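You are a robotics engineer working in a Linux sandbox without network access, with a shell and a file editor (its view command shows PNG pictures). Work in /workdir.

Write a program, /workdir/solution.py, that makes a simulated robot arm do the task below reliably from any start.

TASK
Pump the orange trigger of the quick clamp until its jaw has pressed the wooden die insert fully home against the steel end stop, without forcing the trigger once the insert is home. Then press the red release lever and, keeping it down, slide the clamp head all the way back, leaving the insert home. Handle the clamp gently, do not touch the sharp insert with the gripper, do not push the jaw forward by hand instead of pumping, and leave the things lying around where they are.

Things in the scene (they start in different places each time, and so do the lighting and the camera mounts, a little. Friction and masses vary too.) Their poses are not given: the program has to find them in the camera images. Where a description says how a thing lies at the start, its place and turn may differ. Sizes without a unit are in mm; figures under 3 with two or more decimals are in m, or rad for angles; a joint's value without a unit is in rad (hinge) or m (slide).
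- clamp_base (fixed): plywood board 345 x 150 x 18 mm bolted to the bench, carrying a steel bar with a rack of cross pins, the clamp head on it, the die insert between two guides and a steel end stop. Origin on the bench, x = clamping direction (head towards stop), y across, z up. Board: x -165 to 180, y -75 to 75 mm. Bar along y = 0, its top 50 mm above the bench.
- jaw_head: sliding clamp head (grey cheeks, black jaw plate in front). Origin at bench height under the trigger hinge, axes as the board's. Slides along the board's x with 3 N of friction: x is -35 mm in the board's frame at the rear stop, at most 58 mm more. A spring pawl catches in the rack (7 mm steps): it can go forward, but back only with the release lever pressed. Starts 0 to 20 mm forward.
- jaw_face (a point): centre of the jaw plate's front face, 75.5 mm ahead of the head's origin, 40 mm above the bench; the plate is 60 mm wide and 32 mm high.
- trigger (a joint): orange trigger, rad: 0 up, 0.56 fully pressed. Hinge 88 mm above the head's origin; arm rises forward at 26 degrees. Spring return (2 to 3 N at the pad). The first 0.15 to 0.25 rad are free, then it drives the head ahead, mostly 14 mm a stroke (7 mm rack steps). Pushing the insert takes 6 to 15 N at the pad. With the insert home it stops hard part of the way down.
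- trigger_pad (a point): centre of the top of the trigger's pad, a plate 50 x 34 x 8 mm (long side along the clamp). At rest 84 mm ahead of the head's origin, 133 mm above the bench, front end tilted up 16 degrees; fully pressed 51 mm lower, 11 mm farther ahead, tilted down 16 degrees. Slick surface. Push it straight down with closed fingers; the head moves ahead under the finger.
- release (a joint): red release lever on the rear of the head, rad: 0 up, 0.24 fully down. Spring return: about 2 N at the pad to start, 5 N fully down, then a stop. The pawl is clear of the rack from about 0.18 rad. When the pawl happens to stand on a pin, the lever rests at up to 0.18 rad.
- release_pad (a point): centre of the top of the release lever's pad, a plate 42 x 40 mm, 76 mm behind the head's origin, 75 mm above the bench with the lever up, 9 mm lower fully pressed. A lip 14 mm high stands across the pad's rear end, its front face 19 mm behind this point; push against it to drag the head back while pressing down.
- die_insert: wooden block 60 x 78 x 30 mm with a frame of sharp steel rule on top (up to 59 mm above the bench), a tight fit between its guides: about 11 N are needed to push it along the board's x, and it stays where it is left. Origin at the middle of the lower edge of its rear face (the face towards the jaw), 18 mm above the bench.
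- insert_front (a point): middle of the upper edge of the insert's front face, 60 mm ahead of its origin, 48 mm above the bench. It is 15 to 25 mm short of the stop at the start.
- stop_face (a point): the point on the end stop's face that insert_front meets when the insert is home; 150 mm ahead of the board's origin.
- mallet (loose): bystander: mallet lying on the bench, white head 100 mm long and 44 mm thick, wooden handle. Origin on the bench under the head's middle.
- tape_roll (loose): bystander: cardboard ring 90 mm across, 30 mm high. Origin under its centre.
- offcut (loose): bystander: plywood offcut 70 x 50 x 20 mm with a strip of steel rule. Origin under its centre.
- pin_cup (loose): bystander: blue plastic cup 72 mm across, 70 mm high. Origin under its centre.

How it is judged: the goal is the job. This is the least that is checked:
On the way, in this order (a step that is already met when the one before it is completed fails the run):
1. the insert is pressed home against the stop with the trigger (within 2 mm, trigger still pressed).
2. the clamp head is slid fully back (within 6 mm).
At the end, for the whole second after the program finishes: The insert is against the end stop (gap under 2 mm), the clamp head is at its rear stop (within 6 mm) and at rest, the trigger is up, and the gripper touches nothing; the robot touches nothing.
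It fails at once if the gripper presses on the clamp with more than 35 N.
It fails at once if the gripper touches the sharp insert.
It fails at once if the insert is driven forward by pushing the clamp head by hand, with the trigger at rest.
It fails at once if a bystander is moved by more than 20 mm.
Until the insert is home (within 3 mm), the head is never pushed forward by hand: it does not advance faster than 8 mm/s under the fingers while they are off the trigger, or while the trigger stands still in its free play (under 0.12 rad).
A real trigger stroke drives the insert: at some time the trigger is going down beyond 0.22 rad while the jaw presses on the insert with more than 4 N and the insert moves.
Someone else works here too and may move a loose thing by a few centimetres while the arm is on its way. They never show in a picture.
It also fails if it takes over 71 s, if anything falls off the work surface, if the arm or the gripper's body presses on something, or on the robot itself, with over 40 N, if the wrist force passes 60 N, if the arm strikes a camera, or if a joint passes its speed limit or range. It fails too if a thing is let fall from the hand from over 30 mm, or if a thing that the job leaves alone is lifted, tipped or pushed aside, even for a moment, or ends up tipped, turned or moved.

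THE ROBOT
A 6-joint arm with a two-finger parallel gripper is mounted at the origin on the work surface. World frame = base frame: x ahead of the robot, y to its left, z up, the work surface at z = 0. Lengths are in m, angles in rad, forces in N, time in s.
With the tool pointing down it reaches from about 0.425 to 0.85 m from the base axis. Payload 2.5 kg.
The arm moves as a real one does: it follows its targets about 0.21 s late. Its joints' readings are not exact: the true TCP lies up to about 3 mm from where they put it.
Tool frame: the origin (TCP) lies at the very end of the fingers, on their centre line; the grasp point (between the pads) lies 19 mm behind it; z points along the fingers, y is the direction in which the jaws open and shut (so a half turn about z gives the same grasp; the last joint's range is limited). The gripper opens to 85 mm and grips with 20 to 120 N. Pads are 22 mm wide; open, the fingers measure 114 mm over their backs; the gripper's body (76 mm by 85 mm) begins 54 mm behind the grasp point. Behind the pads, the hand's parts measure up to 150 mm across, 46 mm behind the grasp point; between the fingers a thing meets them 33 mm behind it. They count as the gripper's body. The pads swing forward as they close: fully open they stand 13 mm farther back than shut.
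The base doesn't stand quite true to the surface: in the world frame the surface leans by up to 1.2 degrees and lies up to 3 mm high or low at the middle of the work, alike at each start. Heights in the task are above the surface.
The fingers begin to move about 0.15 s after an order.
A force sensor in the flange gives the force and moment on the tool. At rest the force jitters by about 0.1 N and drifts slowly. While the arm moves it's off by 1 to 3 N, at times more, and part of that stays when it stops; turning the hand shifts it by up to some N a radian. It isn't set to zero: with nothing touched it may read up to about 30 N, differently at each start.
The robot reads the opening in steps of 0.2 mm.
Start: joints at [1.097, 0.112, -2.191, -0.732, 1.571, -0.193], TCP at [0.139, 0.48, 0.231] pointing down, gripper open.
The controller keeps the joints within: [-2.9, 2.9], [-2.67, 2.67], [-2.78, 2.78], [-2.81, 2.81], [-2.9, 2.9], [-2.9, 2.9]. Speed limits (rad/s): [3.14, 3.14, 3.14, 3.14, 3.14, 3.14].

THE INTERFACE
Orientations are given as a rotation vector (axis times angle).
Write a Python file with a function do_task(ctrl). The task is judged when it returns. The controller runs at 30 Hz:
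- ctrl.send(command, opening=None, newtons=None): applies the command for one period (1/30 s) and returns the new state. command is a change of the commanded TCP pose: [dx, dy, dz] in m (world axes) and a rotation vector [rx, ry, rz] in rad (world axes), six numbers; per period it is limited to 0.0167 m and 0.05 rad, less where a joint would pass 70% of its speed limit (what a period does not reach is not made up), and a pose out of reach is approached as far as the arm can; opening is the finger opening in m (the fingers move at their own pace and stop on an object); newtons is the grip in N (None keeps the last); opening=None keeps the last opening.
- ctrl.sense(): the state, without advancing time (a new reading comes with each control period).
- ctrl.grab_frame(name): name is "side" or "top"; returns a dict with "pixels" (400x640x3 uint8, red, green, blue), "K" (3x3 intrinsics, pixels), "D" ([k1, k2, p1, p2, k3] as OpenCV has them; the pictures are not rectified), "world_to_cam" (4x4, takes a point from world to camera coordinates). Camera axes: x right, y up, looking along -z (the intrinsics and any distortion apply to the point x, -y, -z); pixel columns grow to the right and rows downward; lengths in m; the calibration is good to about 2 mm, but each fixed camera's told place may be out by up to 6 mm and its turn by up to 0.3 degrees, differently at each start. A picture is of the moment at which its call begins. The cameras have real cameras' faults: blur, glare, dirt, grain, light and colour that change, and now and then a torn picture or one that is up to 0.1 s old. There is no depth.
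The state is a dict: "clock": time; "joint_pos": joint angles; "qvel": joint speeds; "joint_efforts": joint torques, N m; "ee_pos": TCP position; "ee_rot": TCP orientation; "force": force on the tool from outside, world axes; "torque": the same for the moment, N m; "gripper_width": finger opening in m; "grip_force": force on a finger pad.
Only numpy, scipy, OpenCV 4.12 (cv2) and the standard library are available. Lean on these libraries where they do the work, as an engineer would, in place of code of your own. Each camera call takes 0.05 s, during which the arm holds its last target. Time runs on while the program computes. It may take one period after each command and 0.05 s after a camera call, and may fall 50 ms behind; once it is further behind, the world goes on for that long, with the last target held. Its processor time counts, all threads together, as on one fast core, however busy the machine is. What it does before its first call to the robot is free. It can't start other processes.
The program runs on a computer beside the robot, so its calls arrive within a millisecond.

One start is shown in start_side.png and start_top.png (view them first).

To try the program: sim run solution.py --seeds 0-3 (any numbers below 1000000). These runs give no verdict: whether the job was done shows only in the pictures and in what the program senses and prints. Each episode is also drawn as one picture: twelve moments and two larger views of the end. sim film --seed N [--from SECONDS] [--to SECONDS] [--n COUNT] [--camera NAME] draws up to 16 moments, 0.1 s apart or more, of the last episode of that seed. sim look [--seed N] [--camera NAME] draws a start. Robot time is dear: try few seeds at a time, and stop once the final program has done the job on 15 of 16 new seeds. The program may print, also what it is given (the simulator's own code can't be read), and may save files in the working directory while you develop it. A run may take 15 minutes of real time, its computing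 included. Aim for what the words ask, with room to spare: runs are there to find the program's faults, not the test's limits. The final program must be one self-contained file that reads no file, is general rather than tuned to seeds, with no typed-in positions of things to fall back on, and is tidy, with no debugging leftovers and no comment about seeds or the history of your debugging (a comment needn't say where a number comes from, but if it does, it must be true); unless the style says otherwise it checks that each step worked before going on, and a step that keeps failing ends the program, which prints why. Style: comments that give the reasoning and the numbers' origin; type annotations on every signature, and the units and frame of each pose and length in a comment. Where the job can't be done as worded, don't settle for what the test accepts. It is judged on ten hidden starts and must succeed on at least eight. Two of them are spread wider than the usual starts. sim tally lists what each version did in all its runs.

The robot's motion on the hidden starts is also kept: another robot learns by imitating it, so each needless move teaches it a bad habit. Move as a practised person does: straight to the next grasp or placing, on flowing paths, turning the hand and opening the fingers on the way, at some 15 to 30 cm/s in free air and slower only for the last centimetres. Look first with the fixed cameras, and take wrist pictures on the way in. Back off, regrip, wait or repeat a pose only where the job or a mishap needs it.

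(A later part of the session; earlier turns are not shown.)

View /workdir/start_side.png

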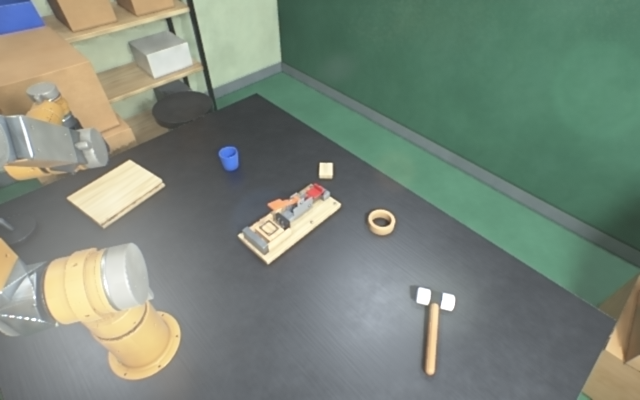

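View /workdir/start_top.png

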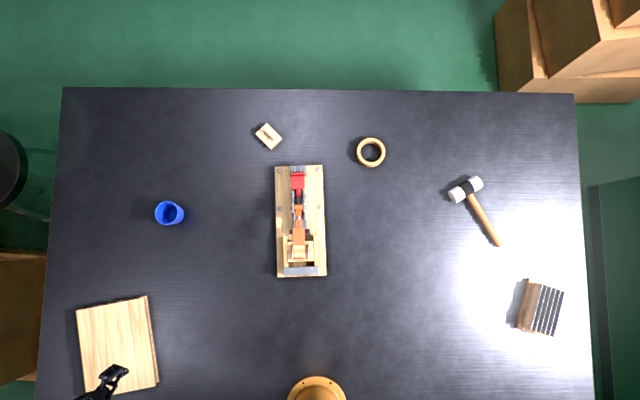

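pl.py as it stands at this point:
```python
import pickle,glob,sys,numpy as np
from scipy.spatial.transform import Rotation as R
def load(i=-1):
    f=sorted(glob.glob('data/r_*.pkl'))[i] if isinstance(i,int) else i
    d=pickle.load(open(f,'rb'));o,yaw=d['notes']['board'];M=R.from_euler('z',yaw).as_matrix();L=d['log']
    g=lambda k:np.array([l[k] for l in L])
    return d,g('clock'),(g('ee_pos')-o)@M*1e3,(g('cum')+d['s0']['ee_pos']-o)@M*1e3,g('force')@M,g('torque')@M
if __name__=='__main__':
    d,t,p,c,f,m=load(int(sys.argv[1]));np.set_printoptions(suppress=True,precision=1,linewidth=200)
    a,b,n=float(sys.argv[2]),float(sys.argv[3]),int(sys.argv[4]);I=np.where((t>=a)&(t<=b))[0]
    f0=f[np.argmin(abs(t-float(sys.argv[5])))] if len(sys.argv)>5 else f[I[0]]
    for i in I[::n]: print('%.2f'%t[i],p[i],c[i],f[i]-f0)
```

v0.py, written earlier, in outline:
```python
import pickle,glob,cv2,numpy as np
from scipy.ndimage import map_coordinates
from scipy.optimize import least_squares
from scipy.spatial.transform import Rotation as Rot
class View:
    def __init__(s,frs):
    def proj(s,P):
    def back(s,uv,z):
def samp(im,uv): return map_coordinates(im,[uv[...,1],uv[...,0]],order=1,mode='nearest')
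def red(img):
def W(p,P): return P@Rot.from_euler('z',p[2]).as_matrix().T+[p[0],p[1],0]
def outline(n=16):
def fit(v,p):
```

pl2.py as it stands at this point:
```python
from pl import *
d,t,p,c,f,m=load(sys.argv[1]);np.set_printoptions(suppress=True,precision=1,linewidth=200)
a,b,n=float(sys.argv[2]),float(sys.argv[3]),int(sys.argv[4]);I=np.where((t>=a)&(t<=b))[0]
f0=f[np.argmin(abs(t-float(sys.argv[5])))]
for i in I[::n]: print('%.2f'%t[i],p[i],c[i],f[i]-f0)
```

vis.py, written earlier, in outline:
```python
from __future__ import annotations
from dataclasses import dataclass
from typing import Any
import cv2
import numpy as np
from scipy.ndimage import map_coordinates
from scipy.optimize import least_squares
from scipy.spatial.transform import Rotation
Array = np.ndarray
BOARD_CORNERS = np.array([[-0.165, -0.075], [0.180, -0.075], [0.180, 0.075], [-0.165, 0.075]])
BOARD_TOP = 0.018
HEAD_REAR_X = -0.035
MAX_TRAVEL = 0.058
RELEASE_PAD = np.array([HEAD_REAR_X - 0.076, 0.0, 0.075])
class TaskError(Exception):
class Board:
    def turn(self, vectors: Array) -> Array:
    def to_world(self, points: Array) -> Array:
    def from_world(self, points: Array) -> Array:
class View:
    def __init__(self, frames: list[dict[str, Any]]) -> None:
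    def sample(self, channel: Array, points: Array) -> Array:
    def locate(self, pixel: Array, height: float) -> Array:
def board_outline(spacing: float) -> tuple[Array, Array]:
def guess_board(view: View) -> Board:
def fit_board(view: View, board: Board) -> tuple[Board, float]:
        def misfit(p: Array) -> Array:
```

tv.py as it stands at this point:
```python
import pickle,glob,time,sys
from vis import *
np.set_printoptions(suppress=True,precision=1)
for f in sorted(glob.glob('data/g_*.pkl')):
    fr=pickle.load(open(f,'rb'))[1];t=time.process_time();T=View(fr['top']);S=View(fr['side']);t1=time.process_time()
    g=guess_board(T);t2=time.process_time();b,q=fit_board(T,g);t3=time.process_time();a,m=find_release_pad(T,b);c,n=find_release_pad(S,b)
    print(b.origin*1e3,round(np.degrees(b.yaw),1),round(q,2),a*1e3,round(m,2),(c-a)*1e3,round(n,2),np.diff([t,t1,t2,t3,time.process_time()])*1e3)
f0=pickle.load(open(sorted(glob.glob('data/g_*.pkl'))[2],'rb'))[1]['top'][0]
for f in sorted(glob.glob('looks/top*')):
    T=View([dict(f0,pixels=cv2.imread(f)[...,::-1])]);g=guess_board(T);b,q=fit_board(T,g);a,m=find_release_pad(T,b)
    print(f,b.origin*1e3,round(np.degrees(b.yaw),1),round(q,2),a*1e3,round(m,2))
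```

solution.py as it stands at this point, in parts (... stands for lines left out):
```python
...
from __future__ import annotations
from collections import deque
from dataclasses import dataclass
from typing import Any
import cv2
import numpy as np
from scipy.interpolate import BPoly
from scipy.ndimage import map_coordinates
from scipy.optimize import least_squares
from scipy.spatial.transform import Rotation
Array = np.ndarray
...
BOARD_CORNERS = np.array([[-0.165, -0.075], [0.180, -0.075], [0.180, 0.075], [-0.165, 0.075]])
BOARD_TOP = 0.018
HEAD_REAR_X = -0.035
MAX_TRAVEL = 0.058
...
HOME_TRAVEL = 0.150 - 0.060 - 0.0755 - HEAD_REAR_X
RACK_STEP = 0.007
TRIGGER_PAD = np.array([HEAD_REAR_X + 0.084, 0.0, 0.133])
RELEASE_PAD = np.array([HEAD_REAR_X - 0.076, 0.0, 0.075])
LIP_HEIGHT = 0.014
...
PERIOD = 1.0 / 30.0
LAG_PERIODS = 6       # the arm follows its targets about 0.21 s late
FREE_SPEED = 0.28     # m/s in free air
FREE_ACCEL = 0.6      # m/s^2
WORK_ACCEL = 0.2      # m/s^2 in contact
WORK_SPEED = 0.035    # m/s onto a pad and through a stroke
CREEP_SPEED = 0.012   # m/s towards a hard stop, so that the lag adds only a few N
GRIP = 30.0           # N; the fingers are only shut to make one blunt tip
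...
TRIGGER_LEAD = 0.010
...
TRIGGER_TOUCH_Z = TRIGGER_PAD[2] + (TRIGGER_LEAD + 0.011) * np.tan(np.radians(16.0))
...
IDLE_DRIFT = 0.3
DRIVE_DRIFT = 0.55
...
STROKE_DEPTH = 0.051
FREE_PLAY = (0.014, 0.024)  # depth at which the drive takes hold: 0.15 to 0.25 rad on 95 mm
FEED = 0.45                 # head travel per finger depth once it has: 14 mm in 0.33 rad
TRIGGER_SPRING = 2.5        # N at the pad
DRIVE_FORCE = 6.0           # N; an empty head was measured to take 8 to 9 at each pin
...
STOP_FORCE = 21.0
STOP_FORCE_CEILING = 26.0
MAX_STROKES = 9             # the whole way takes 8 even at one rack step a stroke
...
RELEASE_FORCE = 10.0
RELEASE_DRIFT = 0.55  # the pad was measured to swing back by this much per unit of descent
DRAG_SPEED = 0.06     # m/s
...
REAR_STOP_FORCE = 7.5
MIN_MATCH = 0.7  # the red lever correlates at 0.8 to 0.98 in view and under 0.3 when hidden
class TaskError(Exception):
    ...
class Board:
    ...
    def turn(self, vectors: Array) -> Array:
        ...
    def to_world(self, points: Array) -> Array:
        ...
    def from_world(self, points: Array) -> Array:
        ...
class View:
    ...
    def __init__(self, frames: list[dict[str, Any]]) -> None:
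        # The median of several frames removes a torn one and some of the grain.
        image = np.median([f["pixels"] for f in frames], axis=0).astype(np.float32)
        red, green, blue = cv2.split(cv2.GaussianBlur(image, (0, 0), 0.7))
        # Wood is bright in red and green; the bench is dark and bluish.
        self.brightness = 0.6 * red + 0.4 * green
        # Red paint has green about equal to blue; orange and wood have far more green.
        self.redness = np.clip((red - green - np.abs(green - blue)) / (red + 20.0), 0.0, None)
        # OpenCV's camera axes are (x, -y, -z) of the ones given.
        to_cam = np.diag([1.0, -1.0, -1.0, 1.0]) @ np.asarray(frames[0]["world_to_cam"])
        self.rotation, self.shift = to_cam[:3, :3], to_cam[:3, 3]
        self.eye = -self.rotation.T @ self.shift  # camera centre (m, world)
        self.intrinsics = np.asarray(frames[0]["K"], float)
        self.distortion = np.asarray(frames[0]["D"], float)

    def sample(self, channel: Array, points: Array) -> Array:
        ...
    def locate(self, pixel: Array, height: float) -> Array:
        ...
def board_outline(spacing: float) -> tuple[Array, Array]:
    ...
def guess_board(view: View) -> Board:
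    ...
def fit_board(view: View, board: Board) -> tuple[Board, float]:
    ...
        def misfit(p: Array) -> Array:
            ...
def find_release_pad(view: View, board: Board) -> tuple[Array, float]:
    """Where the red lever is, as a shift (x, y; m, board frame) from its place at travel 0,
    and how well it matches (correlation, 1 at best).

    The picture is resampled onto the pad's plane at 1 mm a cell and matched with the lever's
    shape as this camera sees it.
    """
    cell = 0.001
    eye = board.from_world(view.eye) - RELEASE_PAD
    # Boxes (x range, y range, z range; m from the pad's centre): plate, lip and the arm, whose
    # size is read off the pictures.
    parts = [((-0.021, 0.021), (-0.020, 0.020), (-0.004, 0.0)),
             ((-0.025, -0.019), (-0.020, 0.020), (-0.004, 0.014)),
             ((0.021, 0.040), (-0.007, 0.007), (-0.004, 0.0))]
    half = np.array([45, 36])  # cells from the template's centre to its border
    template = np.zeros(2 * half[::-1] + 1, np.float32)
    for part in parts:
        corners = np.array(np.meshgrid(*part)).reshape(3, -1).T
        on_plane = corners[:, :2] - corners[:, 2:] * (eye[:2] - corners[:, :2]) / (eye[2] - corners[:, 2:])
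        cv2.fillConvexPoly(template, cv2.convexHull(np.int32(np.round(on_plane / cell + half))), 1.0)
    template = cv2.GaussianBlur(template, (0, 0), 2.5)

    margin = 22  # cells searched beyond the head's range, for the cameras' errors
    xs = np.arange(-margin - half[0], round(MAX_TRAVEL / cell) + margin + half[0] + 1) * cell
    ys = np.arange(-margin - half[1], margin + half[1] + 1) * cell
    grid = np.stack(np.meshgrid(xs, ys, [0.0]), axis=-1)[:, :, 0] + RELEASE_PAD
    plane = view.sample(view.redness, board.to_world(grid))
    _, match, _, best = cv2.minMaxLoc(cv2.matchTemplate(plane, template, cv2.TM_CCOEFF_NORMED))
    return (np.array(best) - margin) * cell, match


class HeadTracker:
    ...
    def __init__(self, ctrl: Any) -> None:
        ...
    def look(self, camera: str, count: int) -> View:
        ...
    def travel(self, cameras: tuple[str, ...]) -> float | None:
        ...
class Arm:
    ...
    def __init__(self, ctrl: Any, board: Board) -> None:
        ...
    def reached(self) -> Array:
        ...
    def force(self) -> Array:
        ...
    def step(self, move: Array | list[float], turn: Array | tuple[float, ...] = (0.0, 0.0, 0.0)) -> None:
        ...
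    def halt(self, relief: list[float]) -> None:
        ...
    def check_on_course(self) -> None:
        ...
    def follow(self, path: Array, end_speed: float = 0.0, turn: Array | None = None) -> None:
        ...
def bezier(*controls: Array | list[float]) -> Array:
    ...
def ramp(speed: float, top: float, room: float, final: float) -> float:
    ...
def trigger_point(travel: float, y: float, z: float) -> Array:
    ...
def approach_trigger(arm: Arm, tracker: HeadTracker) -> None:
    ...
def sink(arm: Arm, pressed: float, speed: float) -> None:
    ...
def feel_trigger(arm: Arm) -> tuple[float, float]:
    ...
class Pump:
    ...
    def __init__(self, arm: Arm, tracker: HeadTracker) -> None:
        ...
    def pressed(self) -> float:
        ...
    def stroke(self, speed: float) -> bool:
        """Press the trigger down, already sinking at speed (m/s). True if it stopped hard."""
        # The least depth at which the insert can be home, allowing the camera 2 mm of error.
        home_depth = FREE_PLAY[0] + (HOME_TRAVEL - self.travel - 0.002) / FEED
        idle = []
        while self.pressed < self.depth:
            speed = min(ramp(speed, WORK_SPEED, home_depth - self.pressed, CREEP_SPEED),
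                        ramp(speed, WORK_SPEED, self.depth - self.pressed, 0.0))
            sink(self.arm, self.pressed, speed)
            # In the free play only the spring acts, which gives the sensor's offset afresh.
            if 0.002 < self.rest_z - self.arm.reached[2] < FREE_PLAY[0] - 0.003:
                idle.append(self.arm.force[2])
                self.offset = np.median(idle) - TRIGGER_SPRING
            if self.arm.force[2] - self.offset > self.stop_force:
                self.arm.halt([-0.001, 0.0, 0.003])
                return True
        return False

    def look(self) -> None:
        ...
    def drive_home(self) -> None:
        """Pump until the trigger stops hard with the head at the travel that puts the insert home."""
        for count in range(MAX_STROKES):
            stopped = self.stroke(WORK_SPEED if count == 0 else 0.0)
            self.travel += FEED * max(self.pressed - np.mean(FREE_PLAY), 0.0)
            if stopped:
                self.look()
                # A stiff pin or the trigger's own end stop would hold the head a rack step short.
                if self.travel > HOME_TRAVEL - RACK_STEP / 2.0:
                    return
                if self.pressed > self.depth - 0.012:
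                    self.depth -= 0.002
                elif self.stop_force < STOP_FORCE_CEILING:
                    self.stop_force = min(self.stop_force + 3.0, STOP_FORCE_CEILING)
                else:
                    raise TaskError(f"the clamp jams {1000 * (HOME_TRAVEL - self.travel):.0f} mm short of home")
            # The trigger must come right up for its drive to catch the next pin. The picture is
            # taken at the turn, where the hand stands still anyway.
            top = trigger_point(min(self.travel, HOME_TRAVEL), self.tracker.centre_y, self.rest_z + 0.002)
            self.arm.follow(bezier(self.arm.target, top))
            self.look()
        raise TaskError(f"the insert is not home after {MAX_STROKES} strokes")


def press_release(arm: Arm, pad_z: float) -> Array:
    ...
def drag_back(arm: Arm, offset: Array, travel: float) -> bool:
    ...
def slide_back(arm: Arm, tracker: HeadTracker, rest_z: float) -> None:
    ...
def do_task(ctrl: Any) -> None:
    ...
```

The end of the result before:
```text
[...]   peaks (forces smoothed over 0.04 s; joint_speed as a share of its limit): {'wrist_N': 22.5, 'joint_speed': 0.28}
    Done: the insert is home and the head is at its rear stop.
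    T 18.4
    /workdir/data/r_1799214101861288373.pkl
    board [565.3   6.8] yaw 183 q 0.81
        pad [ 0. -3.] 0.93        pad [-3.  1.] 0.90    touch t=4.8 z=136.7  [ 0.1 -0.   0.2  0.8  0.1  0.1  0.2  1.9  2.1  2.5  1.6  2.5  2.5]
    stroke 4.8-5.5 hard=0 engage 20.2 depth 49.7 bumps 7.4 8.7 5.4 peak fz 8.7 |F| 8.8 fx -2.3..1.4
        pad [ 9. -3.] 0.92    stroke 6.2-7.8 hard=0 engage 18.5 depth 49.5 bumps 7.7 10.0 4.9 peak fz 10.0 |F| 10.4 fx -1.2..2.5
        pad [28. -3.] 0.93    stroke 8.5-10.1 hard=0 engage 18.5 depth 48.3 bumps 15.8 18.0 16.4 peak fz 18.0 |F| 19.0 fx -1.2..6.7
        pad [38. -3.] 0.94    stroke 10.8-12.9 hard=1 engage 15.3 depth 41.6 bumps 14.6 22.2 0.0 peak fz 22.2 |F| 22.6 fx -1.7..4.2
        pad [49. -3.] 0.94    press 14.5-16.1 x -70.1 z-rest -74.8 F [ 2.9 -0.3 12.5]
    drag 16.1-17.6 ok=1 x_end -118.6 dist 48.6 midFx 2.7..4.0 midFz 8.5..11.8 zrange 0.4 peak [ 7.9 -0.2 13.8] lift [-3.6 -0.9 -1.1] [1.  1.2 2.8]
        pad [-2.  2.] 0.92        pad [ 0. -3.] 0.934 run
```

```bash
cd /workdir; cat > strip.py <<'E'
from pl import *
import v0,cv2
cols=[]
for fn in sys.argv[1:]:
    d=load(fn)[0];o,y=d['notes']['board'];rows=[]
    frs=[[f] for t,n,f in d['frames'] if n=='top'][2:]+[d['notes']['final']]
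    for fr in frs:
        im=v0.ortho(v0.View(fr),[o[0],o[1],y],.075,.0004)[130:320].copy()
        for k in range(0,60,10): x=int((.18-.090+k*.001)/.0004);cv2.line(im,(x,0),(x,30),(0,255,0),1)
        rows.append(im)
    rows+=[rows[0]*0]*(6-len(rows));cols.append(np.vstack(rows[:6]))
cv2.imwrite('z.png',np.hstack(cols)[...,::-1])
E
python3 strip.py data/r_1799214101861288373.pkl data/r_1799214101242316050.pkl; python3 pl2.py data/r_1799214101861288373.pkl 4.5 8.2 2 4.1
```

View /workdir/z.png

```text
4.50 [ 63.3  -4.4 126.4] [ 67.2  -3.  115.8] [0.2 0.  1.7]
4.57 [ 64.2  -4.3 124. ] [ 68.4  -3.  113.5] [-0.5 -0.3  1.3]
4.63 [ 65.1  -4.3 121.7] [ 69.7  -3.  111.1] [-1.2 -0.8  1.1]
4.70 [ 66.2  -4.3 119.4] [ 71.   -3.  108.8] [-1.2 -0.4  1.5]
4.77 [ 67.2  -4.2 117.3] [ 72.3  -3.  106.5] [-0.1 -0.8  3.9]
4.83 [ 68.2  -4.2 115.3] [ 73.6  -3.  104.1] [ 1.  -1.6  6. ]
4.90 [ 69.5  -4.1 113. ] [ 74.8  -3.  101.8] [ 1.9 -0.8  6.6]
4.97 [ 70.7  -4.1 110.6] [76.1 -3.  99.5] [ 0.8 -0.2  3.3]
5.03 [ 72.6  -4.1 107.7] [77.4 -3.  97.1] [0.1 0.5 2.4]
5.10 [ 73.9  -4.1 105.3] [78.7 -3.  94.8] [-0.3  0.9  2.6]
5.17 [ 75.3  -4.2 102.7] [80.  -3.  92.5] [-1.3  0.2  1.1]
5.23 [ 76.1  -4.1 100.9] [81.3 -3.  90.1] [ 0.4 -0.1  4.9]
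5.30 [77.2 -4.1 98.8] [82.5 -3.  87.8] [ 1.1 -0.4  5.9]
5.37 [78.4 -4.  96.6] [83.8 -3.  85.5] [ 1.  -0.2  7.3]
5.43 [79.5 -4.  94.5] [85.  -3.  83.4] [ 2.2 -0.2  7.9]
5.50 [81.4 -4.  91.5] [85.6 -3.  82.3] [0.2 1.  2.7]
5.57 [82.5 -4.  89.3] [85.3 -3.  83.5] [-0.7  0.5  3.3]
5.63 [83.9 -4.1 87.4] [84.5 -3.  87. ] [-0.9  1.2  0.5]
5.70 [84.4 -4.4 87.2] [83.2 -3.  92.9] [-0.5 -0.2  0.8]
5.77 [84.7 -4.4 88.3] [ 81.3  -3.  101.1] [-1.   0.2  0.2]
5.83 [84.7 -4.5 91.6] [ 78.9  -3.  111.5] [-0.4  0.  -1.4]
5.90 [83.2 -4.1 97.8] [ 76.7  -3.  120.9] [ 1.  -0.8 -0.7]
5.97 [ 80.9  -3.9 106. ] [ 75.1  -3.  128. ] [-0.4 -0.8  0.2]
6.03 [ 78.7  -3.8 114.5] [ 74.   -3.  132.7] [-0.  -0.7 -0.3]
6.10 [ 76.4  -3.7 122.5] [ 73.5  -3.  135. ] [-1.4  0.2  0.2]
6.22 [ 74.2  -3.7 132.3] [ 73.5  -3.  135.1] [-0.3  0.2  0.5]
6.28 [ 73.6  -3.7 135.1] [ 73.6  -3.  134. ] [-1.6  0.2  0.7]
6.35 [ 73.4  -3.9 136.3] [ 74.2  -3.  132. ] [-1.4 -0.3  0.1]
6.42 [ 73.4  -3.9 136.3] [ 74.9  -3.  129.6] [-1.6  0.3  0.5]
6.48 [ 73.4  -4.  136. ] [ 75.6  -3.  127.3] [-0.5 -0.   1.3]
6.55 [ 73.3  -4.  135. ] [ 76.3  -3.  125. ] [-0.4 -0.3  1.4]
6.62 [ 73.9  -4.1 132.9] [ 77.   -3.  122.6] [-1.2 -0.3  2.2]
6.68 [ 74.7  -4.3 130.5] [ 77.7  -3.  120.3] [-0.1 -0.1  1.6]
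6.75 [ 75.5  -4.5 128.2] [ 78.4  -3.  118. ] [-0.9 -0.2  1.6]
6.82 [ 76.2  -4.6 125.8] [ 79.2  -3.  115.6] [-0.1  0.6  1.3]
6.88 [ 76.9  -4.8 123.5] [ 80.1  -3.  113.3] [-0.3  0.3  0.7]
6.95 [ 77.6  -4.8 121.2] [ 81.2  -3.  111. ] [0.  0.2 0.9]
7.02 [ 78.3  -4.7 119.2] [ 82.4  -3.  108.6] [0.1 0.4 3.5]
7.08 [ 78.8  -4.6 117.3] [ 83.7  -3.  106.3] [0.2 0.1 5.5]
7.15 [ 79.9  -4.5 115. ] [ 85.  -3. 104.] [ 0.1 -0.2  5.2]
7.22 [ 80.9  -4.4 112.9] [ 86.3  -3.  101.6] [ 0.4 -0.3  6.6]
7.28 [ 82.2  -4.3 110.4] [87.6 -3.  99.3] [0.1 0.7 4. ]
7.35 [ 84.   -4.3 107.5] [88.8 -3.  97. ] [1.2 0.5 3.2]
7.42 [ 85.3  -4.4 105.1] [90.1 -3.  94.6] [ 0.5 -0.   1.9]
7.48 [ 86.6  -4.4 102.6] [91.4 -3.  92.3] [0.4 0.2 2.7]
7.55 [ 87.4  -4.3 100.8] [92.7 -3.  90. ] [ 0.8 -0.2  5.3]
7.62 [88.6 -4.3 98.6] [94.  -3.  87.6] [ 1.8 -0.4  6.9]
7.68 [89.8 -4.2 96.5] [95.3 -3.  85.3] [ 2.3 -0.9  8.6]
7.75 [91.1 -4.2 94.1] [96.4 -3.  83.3] [ 2.1 -0.4  5.8]
7.82 [92.8 -4.2 91.3] [97.  -3.  82.2] [0.3 0.6 3.8]
7.88 [94.  -4.1 89.1] [96.6 -3.  83.4] [0.1 0.7 3. ]
7.95 [95.2 -4.3 87.3] [95.7 -3.  87. ] [-0.7  0.2  1.6]
8.02 [95.3 -4.3 87.4] [94.1 -3.  92.8] [-0.3  0.1  1.9]
8.08 [95.9 -4.4 88.3] [ 91.8  -3.  101.1] [-0.7  0.3 -0. ]
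8.15 [95.8 -4.5 91.6] [ 89.   -3.  111.5] [ 0.  -0.2 -1.5]
```

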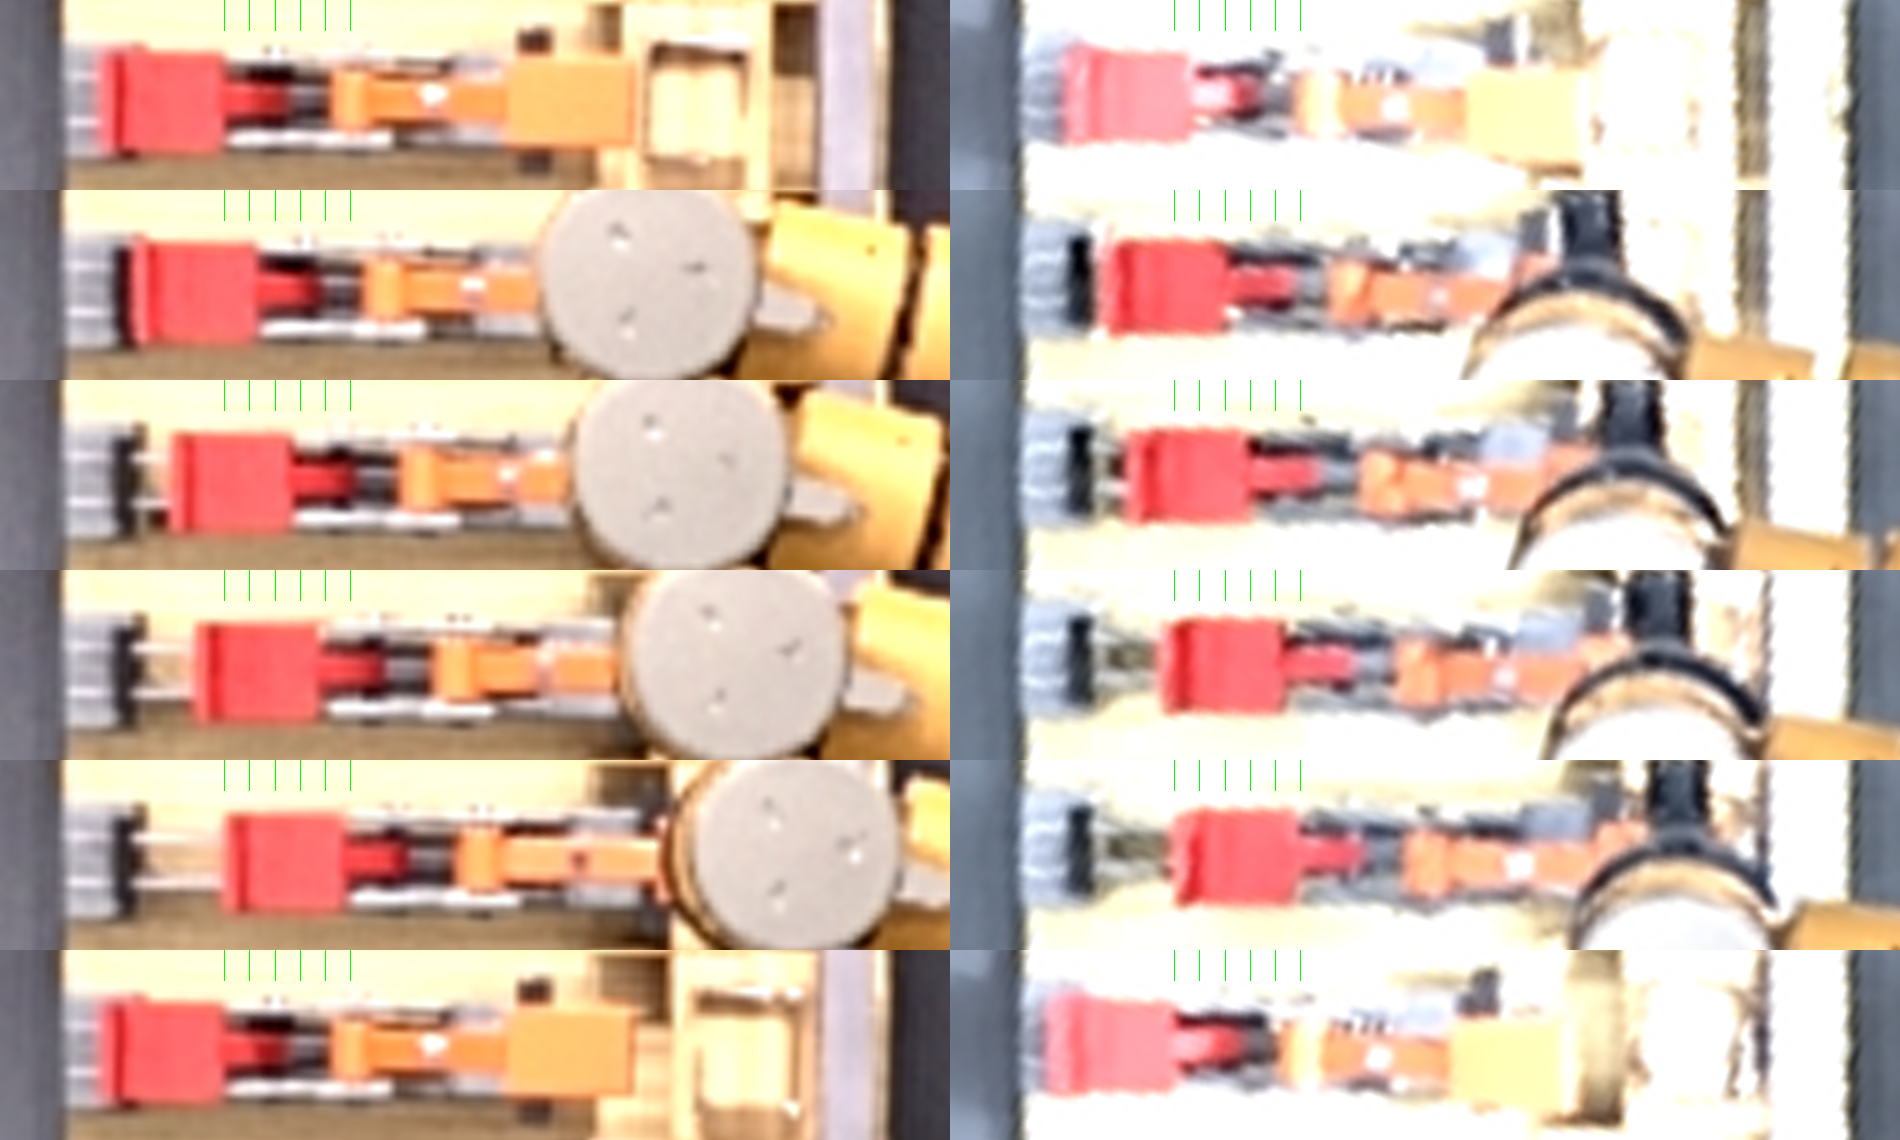

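```bash
cd /workdir; python3 - <<'E'
s=open('head.py').read()
s=s.replace('''    # Boxes (x range, y range, z range; m from the pad's centre): plate, lip and the arm, whose
    # size is read off the pictures.''','''    # Boxes (x, y and z range; m from the pad's centre): plate, lip and arm. The thicknesses and
    # the arm's size are estimated from pictures.''')
s=s.replace("(-0.025, -0.019)","(-0.026, -0.019)").replace("(0.021, 0.040)","(0.021, 0.044)").replace("np.array([45, 36])","np.array([50, 36])")
s=s.replace('''    _, match, _, best''','''    # Shade and shine make the paint unevenly red; cutting off the top leaves only its shape.
    plane = np.minimum(plane, 0.7 * cv2.blur(plane, (30, 30)).max())
    _, match, _, best''')
open('head.py','w').write(s)
s=open('body.py').read()
s=s.replace('''            if self.arm.force[2] - self.offset > self.stop_force:
''','''            load = self.arm.force[2] - self.offset
            # A load met before the insert can be home is what this clamp needs to move, so only
            # more than that means a stop. The 4 mm are what arm and fingers yield under it.
            if reached < home_depth + 0.004:
                self.stop_force = max(self.stop_force, load + 1.5)
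            if load > min(self.stop_force, STOP_FORCE_CEILING):
''')
s=s.replace("            if 0.002 < self.rest_z - self.arm.reached[2] <","            if 0.002 < reached <").replace("            # In the free play only","            reached = self.rest_z - self.arm.reached[2]\n            # In the free play only")
s=s.replace("self.stop_force = min(self.stop_force + 3.0, STOP_FORCE_CEILING)","self.stop_force += 3.0")
open('body.py','w').write(s)
E
cat head.py body.py > solution.py; cat > tv2.py <<'E'
from pl import *
from solution import *
np.set_printoptions(suppress=True,precision=0,linewidth=200)
for fn in sorted(glob.glob('data/r_*'))[int(sys.argv[1]):]:
    d=load(fn)[0];b=Board(*d['notes']['board'])
    for cam in ('top','side'):
        frs=[[f] for t,n,f in d['frames'] if n==cam]+([d['notes']['final']] if cam=='top' and 'final' in d['notes'] else [])
        print(cam,*['%d,%d(%.2f)'%(*np.round(r[0]*1e3),r[1]) for r in (find_release_pad(View(fr),b) for fr in frs)])
E
python3 tv2.py 0; sed -i 's/from vis/from solution/' tv.py; python3 tv.py | cut -c1-90 | awk '{print}' | sort -k1,1 | head -60 | awk '{printf "%s | ", $0; if (NR%2==0) print ""}'
```

```text
top 13,-3(0.94) 13,-3(0.94) 13,-3(0.94) 28,-3(0.97) 36,-3(0.98)
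side 24,9(0.91) 24,9(0.91) 24,9(0.91) 36,8(0.89) 44,7(0.88)
top 13,-3(0.94) 13,-3(0.94) 13,-3(0.94) 27,-3(0.97) 43,-3(0.98) 50,-3(0.98) 19,-6(0.28)
side 24,9(0.91) 24,9(0.91) 24,9(0.91) 36,8(0.89) 52,8(0.87) 60,8(0.87) 6,7(0.90)
top 13,-3(0.94) 13,-3(0.94) 13,-3(0.94) 28,-3(0.97) 39,-3(0.98) 50,-3(0.98)
side 24,9(0.91) 24,9(0.91)
top 11,-3(0.95) 12,-3(0.95) 11,-3(0.95) 29,-3(0.97) 42,-3(0.96) 51,-2(0.96)
side 15,-3(0.91) 15,-3(0.91) 2,-3(0.88)
top 6,0(0.93) 6,0(0.93) 6,0(0.93) 14,0(0.95) 30,0(0.94) 44,0(0.96) 49,-1(0.97)
side 10,20(0.90) 10,20(0.90) 5,21(0.90)
top 13,-3(0.94) 13,-3(0.94) 13,-3(0.94) 28,-3(0.97) 43,-3(0.98) 50,-3(0.98) 1,-3(0.96)
side 24,9(0.91) 24,9(0.91) 6,7(0.90)
top 11,-3(0.95) 12,-3(0.95) 11,-3(0.95) 29,-3(0.95) 44,-3(0.96) 51,-3(0.96) 0,-3(0.97)
side 15,-3(0.91) 15,-3(0.91) 2,-3(0.88)
top 6,0(0.93) 6,0(0.93) 6,0(0.93) 20,0(0.95) 30,0(0.94) 45,0(0.96) 49,-1(0.97) 0,0(0.92)
side 10,20(0.90) 10,20(0.90) 4,21(0.90)
top 0,-4(0.92) 0,-4(0.92) 0,-4(0.92) 9,-4(0.91) 28,-4(0.93) 38,-4(0.94) 50,-4(0.94) 0,-4(0.92)
side -3,1(0.88) -3,1(0.88) -2,2(0.91)
[551.8  84.2   0. ] 175.6 0.87 [22. -3.] 0.91 [-5. -1.] 0.84 [37.  44.9 11.7 15.1] | [552.6  59.8   0. ] 170.1 0.92 [ 7. -3.] 0.94 [0. 0.] 0.86 [38.4 41.5 13.5 16.7] | 
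[563.3 180.4   0. ] 196.4 0.96 [6. 0.] 0.93 [ 4. 20.] 0.9 [40.3 42.2 14.  14.5] | [564.6  50.2   0. ] 171.8 0.96 [ 2. -4.] 0.96 [1. 7.] 0.88 [41.6 53.  14.5 14.7] | 
[565.3   6.8   0. ] 182.9 0.81 [ 0. -4.] 0.92 [-3.  5.] 0.88 [54.9 54.9 13.3 15.7] | [601.   -0.2   0. ] 161.9 0.92 [13. -3.] 0.94 [11. 12.] 0.91 [41.2 45.  11.1 14.2] | 
[605.5 104.9   0. ] 164.2 0.88 [11. -3.] 0.92 [5. 6.] 0.77 [38.1 41.4 13.1 14.4] | [620.1  11.3   0. ] 165.0 0.98 [11. -3.] 0.95 [4. 0.] 0.91 [45.9 45.3 12.7 15.4] | 
looks/top_100.png [580.4  30.1   0. ] 164.1 0.88 [24. -3.] 0.94 | looks/top_101.png [596.5  63.8   0. ] 182.3 0.91 [ 8. -4.] 0.96 | 
looks/top_102.png [524.5  14.5   0. ] 173.4 0.72 [16. -3.] 0.95 | looks/top_103.png [ 587.7 -106.5    0. ] 193.5 0.96 [ 8. -5.] 0.89 | 
looks/top_104.png [572.3  83.1   0. ] 165.6 0.93 [ 9. -2.] 0.94 | looks/top_105.png [565.8  90.6   0. ] 178.9 0.8 [ 8. -3.] 0.95 | 
looks/top_106.png [609.9 -95.6   0. ] 180.0 0.75 [20. -3.] 0.92 | looks/top_107.png [563.  -82.2   0. ] 188.5 0.74 [11. -4.] 0.95 | 
looks/top_108.png [580.7  -7.2   0. ] 170.5 0.95 [10. -3.] 0.93 | looks/top_109.png [630.3  15.9   0. ] 172.4 0.98 [12. -2.] 0.92 | 
looks/top_110.png [544.7 -85.    0. ] 196.4 0.9 [ 7. -4.] 0.91 | looks/top_111.png [ 595.9 -151.3    0. ] 186.3 0.77 [14. -3.] 0.94 | 
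looks/top_112.png [548.3  21.7   0. ] 161.1 0.88 [ 3. -4.] 0.94 | looks/top_113.png [581.9 -54.    0. ] 183.8 0.78 [ 9. -4.] 0.95 | 
looks/top_114.png [ 560.1 -151.6    0. ] 189.5 0.97 [23. -3.] 0.94 | looks/top_115.png [589.4 -77.3   0. ] 192.4 0.97 [ 0. -3.] 0.97 | 
looks/top_116.png [577.2 117.9   0. ] 197.9 0.98 [ 6. -2.] 0.93 | looks/top_117.png [528.6 -10.8   0. ] 189.9 0.94 [ 7. -3.] 0.96 | 
looks/top_118.png [613.2  44.    0. ] 186.2 0.95 [ 9. -3.] 0.91 | looks/top_119.png [590.3  71.8   0. ] 192.4 0.92 [ 3. -5.] 0.94 | 
looks/top_120.png [614.4 -55.9   0. ] 186.0 0.8 [11. -3.] 0.95 | looks/top_121.png [548.  -80.3   0. ] 183.3 0.87 [ 8. -4.] 0.95 | 
looks/top_122.png [566.1 123.3   0. ] 191.6 0.76 [17. -2.] 0.95 | looks/top_123.png [ 557.5 -159.5    0. ] 168.0 0.81 [ 4. -4.] 0.95 | 
looks/top_124.png [606.5 -49.5   0. ] 189.0 1.0 [12. -5.] 0.93 | looks/top_125.png [618.7  16.4   0. ] 169.4 0.98 [ 2. -2.] 0.97 | 
looks/top_126.png [598.1  -5.2   0. ] 197.9 0.78 [ 6. -3.] 0.94 | looks/top_127.png [509.5 -30.4   0. ] 194.2 0.94 [ 7. -2.] 0.95 | 
looks/top_128.png [614.3 -55.    0. ] 176.3 0.88 [ 7. -2.] 0.95 | looks/top_129.png [ 522.9 -154.     0. ] 195.4 0.82 [14. -5.] 0.95 | 
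looks/top_130.png [549.5 -98.9   0. ] 175.4 0.69 [14. -4.] 0.95 | looks/top_131.png [605.5  27.1   0. ] 166.1 0.92 [ 4. -4.] 0.96 | 
looks/top_132.png [576.3  15.    0. ] 195.0 0.94 [10. -3.] 0.93 | looks/top_133.png [573.6 -89.3   0. ] 183.0 0.74 [15. -5.] 0.98 | 
looks/top_134.png [606.3 161.4   0. ] 198.2 0.94 [16. -2.] 0.93 | looks/top_135.png [564.3  39.    0. ] 198.1 0.9 [ 2. -3.] 0.93 | 
looks/top_136.png [ 550.9 -108.6    0. ] 175.1 0.9 [15. -4.] 0.93 | looks/top_137.png [594.  -68.7   0. ] 164.8 0.87 [ 4. -3.] 0.95 | 
looks/top_138.png [567.7 119.5   0. ] 196.6 0.75 [15. -3.] 0.95 | looks/top_139.png [616.  -62.1   0. ] 162.3 0.86 [24. -3.] 0.94 | 
looks/top_140.png [621.4 -24.1   0. ] 169.5 1.0 [10. -2.] 0.91 | looks/top_141.png [519.3 -75.5   0. ] 185.9 0.92 [ 0. -5.] 0.96 | 
looks/top_142.png [604.5 -70.6   0. ] 197.0 0.99 [10. -5.] 0.93 | looks/top_143.png [554.8 140.1   0. ] 186.3 0.9 [13. -3.] 0.94 | 
looks/top_144.png [ 571.8 -167.5    0. ] 165.7 0.97 [ 7. -3.] 0.96 | looks/top_145.png [536.2 -53.6   0. ] 169.5 0.97 [10. -4.] 0.93 | 
looks/top_146.png [567.4 -73.1   0. ] 173.8 0.93 [13. -2.] 0.95 | looks/top_147.png [575.6 -88.4   0. ] 182.2 0.84 [13. -3.] 0.94 |
```

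```bash
cd /workdir; sed -i 's|np.clip((red - green - np.abs(green - blue)) / (red + 20.0), 0.0, None)|np.maximum(red - green - np.abs(green - blue), 0.0)|' head.py; cat head.py body.py > solution.py; python3 tv2.py 0;  python3 tv.py | cut -c1-72 | awk '{printf "%s | ", $0; if (NR%3==0) print ""}'
```

```text
top 14,-3(0.98) 14,-3(0.98) 14,-3(0.98) 28,-3(0.98) 35,-3(0.98)
side 24,9(0.91) 24,9(0.91) 24,9(0.91) 36,8(0.90) 45,8(0.89)
top 14,-3(0.98) 14,-3(0.98) 14,-3(0.98) 28,-3(0.98) 43,-3(0.98) 49,-3(0.98) 20,-6(0.28)
side 24,9(0.91) 24,9(0.91) 24,9(0.91) 36,8(0.90) 52,8(0.89) 59,8(0.88) 8,8(0.91)
top 14,-3(0.98) 14,-3(0.98) 14,-3(0.98) 28,-3(0.98) 39,-3(0.98) 49,-3(0.98)
side 24,9(0.91) 24,9(0.91)
top 12,-3(0.99) 12,-2(0.99) 12,-2(0.99) 28,-3(0.98) 41,-3(0.98) 50,-2(0.98)
side 15,-3(0.91) 15,-3(0.91) 3,-3(0.89)
top 6,0(0.95) 6,0(0.95) 6,0(0.95) 15,0(0.98) 30,0(0.97) 43,0(0.97) 49,-1(0.98)
side 11,19(0.93) 11,19(0.93) 6,20(0.92)
top 14,-3(0.98) 14,-3(0.98) 14,-3(0.98) 28,-3(0.98) 43,-3(0.98) 49,-3(0.98) 1,-2(0.98)
side 24,9(0.91) 24,9(0.91) 8,8(0.91)
top 12,-3(0.99) 12,-2(0.99) 12,-2(0.99) 28,-3(0.98) 43,-2(0.98) 50,-3(0.98) -1,-2(0.99)
side 15,-3(0.91) 15,-3(0.91) 3,-3(0.89)
top 6,0(0.95) 6,0(0.95) 6,0(0.95) 20,0(0.97) 30,0(0.97) 44,0(0.97) 49,-1(0.98) 1,0(0.95)
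side 11,19(0.93) 11,19(0.93) 6,20(0.92)
top 0,-3(0.97) -1,-3(0.97) -1,-3(0.97) 12,-3(0.97) 27,-3(0.97) 38,-3(0.97) 49,-3(0.97) -1,-3(0.97)
side 0,1(0.92) 0,1(0.92) 0,2(0.92)
[565.3   6.8   0. ] 182.9 0.81 [-1. -3.] 0.97 [1. 4.] 0.92 [52.1 53.7 14 | [620.1  11.3   0. ] 165.0 0.98 [12. -3.] 0.99 [3. 0.] 0.91 [43.8 46.1 11 | [601.   -0.2   0. ] 161.9 0.91 [14. -3.] 0.98 [10. 12.] 0.91 [39.1 36.5  | 
[563.3 180.4   0. ] 196.4 0.96 [6. 0.] 0.95 [ 5. 19.] 0.93 [35.8 36.1 12 | [605.5 104.9   0. ] 164.2 0.88 [13. -3.] 0.96 [3. 5.] 0.86 [35.2 32.9 10 | [551.8  84.2   0. ] 175.6 0.87 [22. -3.] 0.95 [-4. -1.] 0.87 [36.5 34.3  | 
[552.5  59.8   0. ] 170.1 0.92 [ 7. -3.] 0.97 [2. 0.] 0.91 [34.7 35.  10 | [564.6  50.2   0. ] 171.8 0.96 [ 2. -4.] 0.97 [1. 6.] 0.91 [35.5 33.6 11 | looks/top_100.png [580.4  30.1   0. ] 164.1 0.88 [24. -3.] 0.98 | 
looks/top_101.png [596.4  63.8   0. ] 182.3 0.91 [ 7. -3.] 0.99 | looks/top_102.png [524.5  14.5   0. ] 173.4 0.72 [17. -3.] 0.98 | looks/top_103.png [ 587.7 -106.5    0. ] 193.5 0.96 [ 9. -5.] 0.9 | 
looks/top_104.png [572.3  83.    0. ] 165.6 0.93 [ 9. -2.] 0.97 | looks/top_105.png [565.8  90.6   0. ] 178.9 0.78 [ 7. -3.] 0.96 | looks/top_106.png [609.9 -95.6   0. ] 180.0 0.75 [23. -3.] 0.96 | 
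looks/top_107.png [563.  -82.2   0. ] 188.4 0.74 [11. -4.] 0.97 | looks/top_108.png [580.7  -7.2   0. ] 170.4 0.95 [13. -2.] 0.98 | looks/top_109.png [630.3  15.8   0. ] 172.4 0.98 [14. -2.] 0.96 | 
looks/top_110.png [544.7 -85.    0. ] 196.4 0.9 [ 7. -4.] 0.94 | looks/top_111.png [ 595.9 -151.3    0. ] 186.3 0.77 [16. -3.] 0.97 | looks/top_112.png [548.3  21.7   0. ] 161.1 0.88 [ 2. -4.] 0.97 | 
looks/top_113.png [581.8 -54.    0. ] 183.8 0.78 [ 9. -4.] 0.98 | looks/top_114.png [ 560.1 -151.6    0. ] 189.5 0.97 [22. -3.] 0.98 | looks/top_115.png [589.4 -77.3   0. ] 192.4 0.97 [-1. -3.] 0.99 | 
looks/top_116.png [577.2 117.9   0. ] 197.9 0.98 [ 7. -2.] 0.95 | looks/top_117.png [528.6 -10.8   0. ] 189.9 0.94 [ 7. -2.] 0.98 | looks/top_118.png [613.2  44.    0. ] 186.2 0.95 [10. -3.] 0.93 | 
looks/top_119.png [590.3  71.8   0. ] 192.4 0.92 [ 3. -5.] 0.95 | looks/top_120.png [614.4 -55.9   0. ] 186.0 0.81 [11. -2.] 0.98 | looks/top_121.png [548.  -80.3   0. ] 183.3 0.87 [ 9. -4.] 0.98 | 
looks/top_122.png [566.1 123.3   0. ] 191.6 0.76 [18. -2.] 0.99 | looks/top_123.png [ 557.5 -159.5    0. ] 168.0 0.81 [ 4. -4.] 0.97 | looks/top_124.png [606.5 -49.5   0. ] 189.0 1.0 [14. -5.] 0.97 | 
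looks/top_125.png [618.6  16.4   0. ] 169.4 0.98 [ 2. -1.] 0.99 | looks/top_126.png [598.1  -5.2   0. ] 197.9 0.78 [ 5. -3.] 0.95 | looks/top_127.png [509.5 -30.4   0. ] 194.2 0.94 [ 8. -2.] 0.98 | 
looks/top_128.png [614.3 -55.    0. ] 176.3 0.88 [ 6. -2.] 0.98 | looks/top_129.png [ 522.9 -154.     0. ] 195.4 0.82 [15. -4.] 0.98 | looks/top_130.png [549.5 -98.9   0. ] 175.4 0.69 [16. -3.] 0.98 | 
looks/top_131.png [605.5  27.1   0. ] 166.1 0.92 [ 3. -4.] 0.98 | looks/top_132.png [576.3  15.    0. ] 195.0 0.93 [13. -3.] 0.96 | looks/top_133.png [573.7 -89.2   0. ] 182.9 0.72 [15. -5.] 0.99 | 
looks/top_134.png [606.4 161.4   0. ] 198.2 0.92 [18. -2.] 0.97 | looks/top_135.png [564.3  39.    0. ] 198.1 0.9 [ 2. -3.] 0.96 | looks/top_136.png [ 550.9 -108.5    0. ] 175.1 0.89 [17. -3.] 0.98 | 
looks/top_137.png [594.  -68.7   0. ] 164.8 0.87 [ 4. -3.] 0.98 | looks/top_138.png [567.7 119.5   0. ] 196.6 0.74 [16. -3.] 0.97 | looks/top_139.png [616.  -62.1   0. ] 162.3 0.87 [25. -3.] 0.97 | 
looks/top_140.png [621.4 -24.1   0. ] 169.6 1.0 [13. -2.] 0.94 | looks/top_141.png [519.3 -75.5   0. ] 185.9 0.92 [ 0. -4.] 0.98 | looks/top_142.png [604.6 -70.6   0. ] 197.0 0.99 [13. -5.] 0.97 | 
looks/top_143.png [554.8 140.1   0. ] 186.3 0.9 [15. -3.] 0.98 | looks/top_144.png [ 571.8 -167.5    0. ] 165.7 0.97 [ 7. -2.] 0.99 | looks/top_145.png [536.2 -53.6   0. ] 169.5 0.97 [12. -4.] 0.97 | 
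looks/top_146.png [567.4 -73.1   0. ] 173.8 0.93 [14. -2.] 0.99 | looks/top_147.png [575.6 -88.4   0. ] 182.2 0.84 [15. -3.] 0.98 |
```

```bash
cd /workdir; cat solution.py rec.py > dev.py; sed -i "s/end='')/end='' if t1<d['log'][-1]['clock'] else '\\\\n')/" summ.py; sim run dev.py --seeds 103,114,116,127,129,134 | python3 summ.py
```

```text
seed 103: ran (21.57 s)
  peaks (forces smoothed over 0.04 s; joint_speed as a share of its limit): {'wrist_N': 24.12, 'joint_speed': 0.25}
    Done: the insert is home and the head is at its rear stop.
    T 17.6
    /workdir/data/r_1799214247666508982.pkl
    board [556.5 -95.9] yaw 193 q 0.97
        pad [ 7. -4.] 0.88        pad [23.  2.] 0.94    touch t=5.1 z=135.5  [ 0.7  0.4  0.3 -0.5 -0.5 -0.4  0.1  2.1  2.5  2.2  2.   2.2  2.5]
    stroke 5.1-5.9 hard=0 engage 9.9 depth 47.5 bumps 9.6 19.5 14.0 peak fz 19.5 |F| 21.3 fx -1.2..6.4
        pad [36. -3.] 0.88    stroke 6.6-8.8 hard=0 engage 16.5 depth 47.8 bumps 16.1 21.2 16.7 peak fz 21.2 |F| 22.9 fx -1.2..8.2
        pad [50. -3.] 0.88    stroke 9.4-11.5 hard=1 engage 14.6 depth 22.7 bumps 23.9 0.0 0.0 peak fz 23.9 |F| 24.9 fx -1.9..2.6
        pad [49. -3.] 0.88    press 13.0-14.4 x -68.4 z-rest -72.3 F [ 4.2 -3.9 12.5]
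    drag 14.4-16.8 ok=1 x_end -126.1 dist 57.6 midFx 2.4..7.3 midFz 8.1..12.7 zrange 1.4 peak [15.2  2.3 15. ] lift [-0.2 -0.5 -2.6] [1.8 2.4 0.8]
        pad [ 4. -1.] 0.94
        pad [ 0. -4.] 0.85
seed 114: ran (28.57 s, 0.07 s of it while the program computed)
  peaks (forces smoothed over 0.04 s; joint_speed as a share of its limit): {'wrist_N': 23.15, 'joint_speed': 0.24}
    Done: the insert is home and the head is at its rear stop.
    T 24.6
    /workdir/data/r_1799214255689027574.pkl
    board [ 535.5 -144.5] yaw 191 q 0.98
        pad [20. -3.] 0.98        pad [10. -8.] 0.97    touch t=5.2 z=141.3  [-0.6 -0.3  0.3  0.3  0.3  0.6  0.7  1.7  2.4  2.7  2.3  2.2  2.7]
    stroke 5.2-5.9 hard=0 engage 19.3 depth 48.2 bumps 7.6 7.5 8.0 peak fz 8.0 |F| 8.2 fx -1.5..0.8
        pad [28. -3.] 0.98    stroke 6.6-8.2 hard=0 engage 11.9 depth 48.2 bumps 10.0 10.5 10.7 peak fz 10.7 |F| 11.3 fx -2.6..0.6
        pad [35. -3.] 0.98    stroke 8.9-11.0 hard=0 engage 11.7 depth 49.0 bumps 5.1 9.4 10.1 peak fz 10.1 |F| 10.6 fx -2.2..0.8
        pad [42. -3.] 0.98    stroke 11.7-14.7 hard=0 engage 11.8 depth 46.1 bumps 11.0 13.6 19.8 peak fz 21.7 |F| 22.3 fx -2.7..1.7
        pad [49. -3.] 0.99    stroke 15.3-17.7 hard=1 engage 18.8 depth 27.6 bumps 22.3 0.0 0.0 peak fz 22.3 |F| 23.3 fx -1.7..1.6
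        pad [49. -3.] 0.99    press 19.2-20.9 x -70.8 z-rest -75.5 F [ 3.6 -3.8 13.2]
    drag 20.9-23.8 ok=1 x_end -134.4 dist 63.7 midFx 2.4..7.3 midFz 5.2..13.8 zrange 2.7 peak [13.6  2.  15. ] lift [-1.1 -1.  -1.4] [0.9 1.6 0.9]
        pad [-9. -6.] 0.94
        pad [-1. -3.] 0.98
seed 116: ran (20.85 s, 0.05 s of it while the program computed)
  peaks (forces smoothed over 0.04 s; joint_speed as a share of its limit): {'wrist_N': 21.32, 'joint_speed': 0.28}
    Done: the insert is home and the head is at its rear stop.
    T 16.9
    /workdir/data/r_1799214246284922434.pkl
    board [556.  128.6] yaw 196 q 0.98
        pad [ 6. -2.] 0.96        pad [ 7. 10.] 0.93    touch t=4.5 z=135.5  [-0.   0.2  0.2  0.1  0.4  0.1 -0.2  1.5  2.1  2.4  2.1  2.3  2.5]
    stroke 4.5-5.2 hard=0 engage 12.1 depth 49.6 bumps 8.3 8.9 5.7 peak fz 8.9 |F| 9.1 fx -1.7..1.9
        pad [27. -2.] 0.96    stroke 5.8-7.5 hard=0 engage 18.6 depth 48.0 bumps 15.1 17.1 17.2 peak fz 17.2 |F| 18.2 fx -1.2..5.9
        pad [37. -2.] 0.96    stroke 8.1-10.2 hard=1 engage 14.1 depth 42.2 bumps 12.7 22.1 0.0 peak fz 22.1 |F| 22.6 fx -1.0..3.3
        pad [49. -2.] 0.96    press 11.8-13.4 x -70.6 z-rest -75.2 F [ 3.5 -0.9 12.2]
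    drag 13.4-16.1 ok=1 x_end -131.5 dist 60.9 midFx 2.8..6.7 midFz 6.4..12.2 zrange 2.3 peak [15.1  0.1 15.8] lift [-1.4 -0.4 -1.4] [0.8 1.9 1.6]
        pad [-5.  7.] 0.92
        pad [ 0. -2.] 0.96
seed 127: ran (22.37 s, 0.05 s of it while the program computed)
  peaks (forces smoothed over 0.04 s; joint_speed as a share of its limit): {'wrist_N': 22.29, 'joint_speed': 0.27}
    Done: the insert is home and the head is at its rear stop.
    T 18.4
    /workdir/data/r_1799214248567832628.pkl
    board [513.8 -30.2] yaw 195 q 0.99
        pad [ 5. -2.] 0.98        pad [6. 1.] 0.94    touch t=4.8 z=136.7  [ 0.1 -0.1  0.5  0.3 -0.3 -0.6  1.2  1.7  1.3  1.   1.5  1.7  2.4]
    stroke 4.8-5.6 hard=0 engage 17.0 depth 49.1 bumps 8.5 10.0 6.4 peak fz 10.0 |F| 10.7 fx -1.4..3.3
        pad [20. -2.] 0.98    stroke 6.2-7.9 hard=0 engage 16.6 depth 48.4 bumps 8.7 10.5 6.0 peak fz 10.5 |F| 10.9 fx -1.5..2.5
        pad [34. -3.] 0.97    stroke 8.5-10.5 hard=0 engage 15.4 depth 49.1 bumps 15.0 15.7 12.6 peak fz 15.7 |F| 16.9 fx -1.0..5.7
        pad [48. -3.] 0.97    stroke 11.2-13.0 hard=1 engage 15.4 depth 23.7 bumps 21.4 0.0 0.0 peak fz 21.4 |F| 22.3 fx -1.9..3.8
        pad [48. -3.] 0.97    press 14.5-16.0 x -69.2 z-rest -74.1 F [ 3.8 -2.7 13.3]
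    drag 16.0-17.6 ok=1 x_end -118.6 dist 49.4 midFx 2.4..4.3 midFz 8.1..12.0 zrange 0.5 peak [ 9.3  1.3 14.3] lift [-1.5 -0.3 -0.5] [0.7 1.4 2.5]
        pad [-1.  1.] 0.93
        pad [-2. -2.] 0.98
seed 129: ran (20.3 s)
  peaks (forces smoothed over 0.04 s; joint_speed as a share of its limit): {'wrist_N': 22.31, 'joint_speed': 0.24}
    Done: the insert is home and the head is at its rear stop.
    T 16.4
    /workdir/data/r_1799214269502690001.pkl
    board [ 521.6 -121.6] yaw 195 q 0.95
        pad [12. -3.] 0.98        pad [17.  6.] 0.94    touch t=5.1 z=140.2  [-0.5 -0.   0.4  0.2  0.   0.6  0.8  2.4  2.5  2.3  1.9  1.9  2.6]
    stroke 5.1-5.8 hard=0 engage 19.4 depth 49.6 bumps 8.2 9.0 6.1 peak fz 9.0 |F| 9.2 fx -1.7..1.8
        pad [28. -3.] 0.98    stroke 6.5-8.1 hard=0 engage 18.6 depth 48.4 bumps 8.4 13.7 12.5 peak fz 13.7 |F| 14.0 fx -0.9..2.4
        pad [36. -4.] 0.98    stroke 8.8-10.8 hard=1 engage 13.1 depth 42.8 bumps 13.4 21.6 0.0 peak fz 21.6 |F| 22.3 fx -1.1..2.7
        pad [50. -4.] 0.97    press 12.3-14.0 x -70.6 z-rest -75.2 F [ 4.6 -3.2 13.8]
    drag 14.0-15.5 ok=1 x_end -119.5 dist 48.9 midFx 2.7..4.7 midFz 8.2..13.2 zrange 0.4 peak [ 9.2  1.9 14.7] lift [-1.2 -0.5 -3. ] [0.4 2.2 0.7]
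        pad [3. 6.] 0.93
        pad [ 0. -3.] 0.98
seed 134: ran (26.63 s)
  peaks (forces smoothed over 0.04 s; joint_speed as a share of its limit): {'wrist_N': 21.52, 'joint_speed': 0.3}
    Done: the insert is home and the head is at its rear stop.
    T 22.7
    /workdir/data/r_1799214277401428730.pkl
    board [596.4 155.8] yaw 198 q 0.96
        pad [15. -2.] 0.97        pad [18.  8.] 0.91    touch t=4.5 z=135.5  [ 0.6 -0.1 -0.6 -0.4 -0.4 -0.4  0.1  1.4  1.8  2.2  2.1  2.4  1.9]
    stroke 4.5-5.1 hard=0 engage 19.3 depth 47.8 bumps 8.5 14.0 14.0 peak fz 14.7 |F| 15.4 fx -2.3..4.5
        pad [29. -2.] 0.97    stroke 5.8-7.4 hard=0 engage 12.7 depth 47.8 bumps 11.8 12.3 12.4 peak fz 12.5 |F| 12.7 fx -2.5..1.6
        pad [36. -3.] 0.98    stroke 8.1-10.3 hard=0 engage 11.8 depth 48.4 bumps 10.7 11.1 11.7 peak fz 11.7 |F| 12.0 fx -2.7..1.2
        pad [43. -2.] 0.98    stroke 11.0-14.1 hard=0 engage 11.6 depth 45.1 bumps 8.6 15.5 18.9 peak fz 21.0 |F| 21.2 fx -2.2..1.3
        pad [49. -3.] 0.97    stroke 14.8-17.1 hard=1 engage 16.9 depth 26.6 bumps 22.3 0.0 0.0 peak fz 22.3 |F| 22.5 fx -1.1..2.8
        pad [49. -3.] 0.96    press 18.6-20.3 x -71.0 z-rest -76.0 F [ 4.5 -0.5 11.7]
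    drag 20.3-21.8 ok=1 x_end -120.5 dist 49.5 midFx 3.1..4.4 midFz 8.2..10.8 zrange 0.5 peak [ 9.5  0.2 13.6] lift [-1.8 -1.  -2.6] [1.3 1.9 3.2]
        pad [-1.  6.] 0.89
        pad [-1. -2.] 0.98
6 run
```

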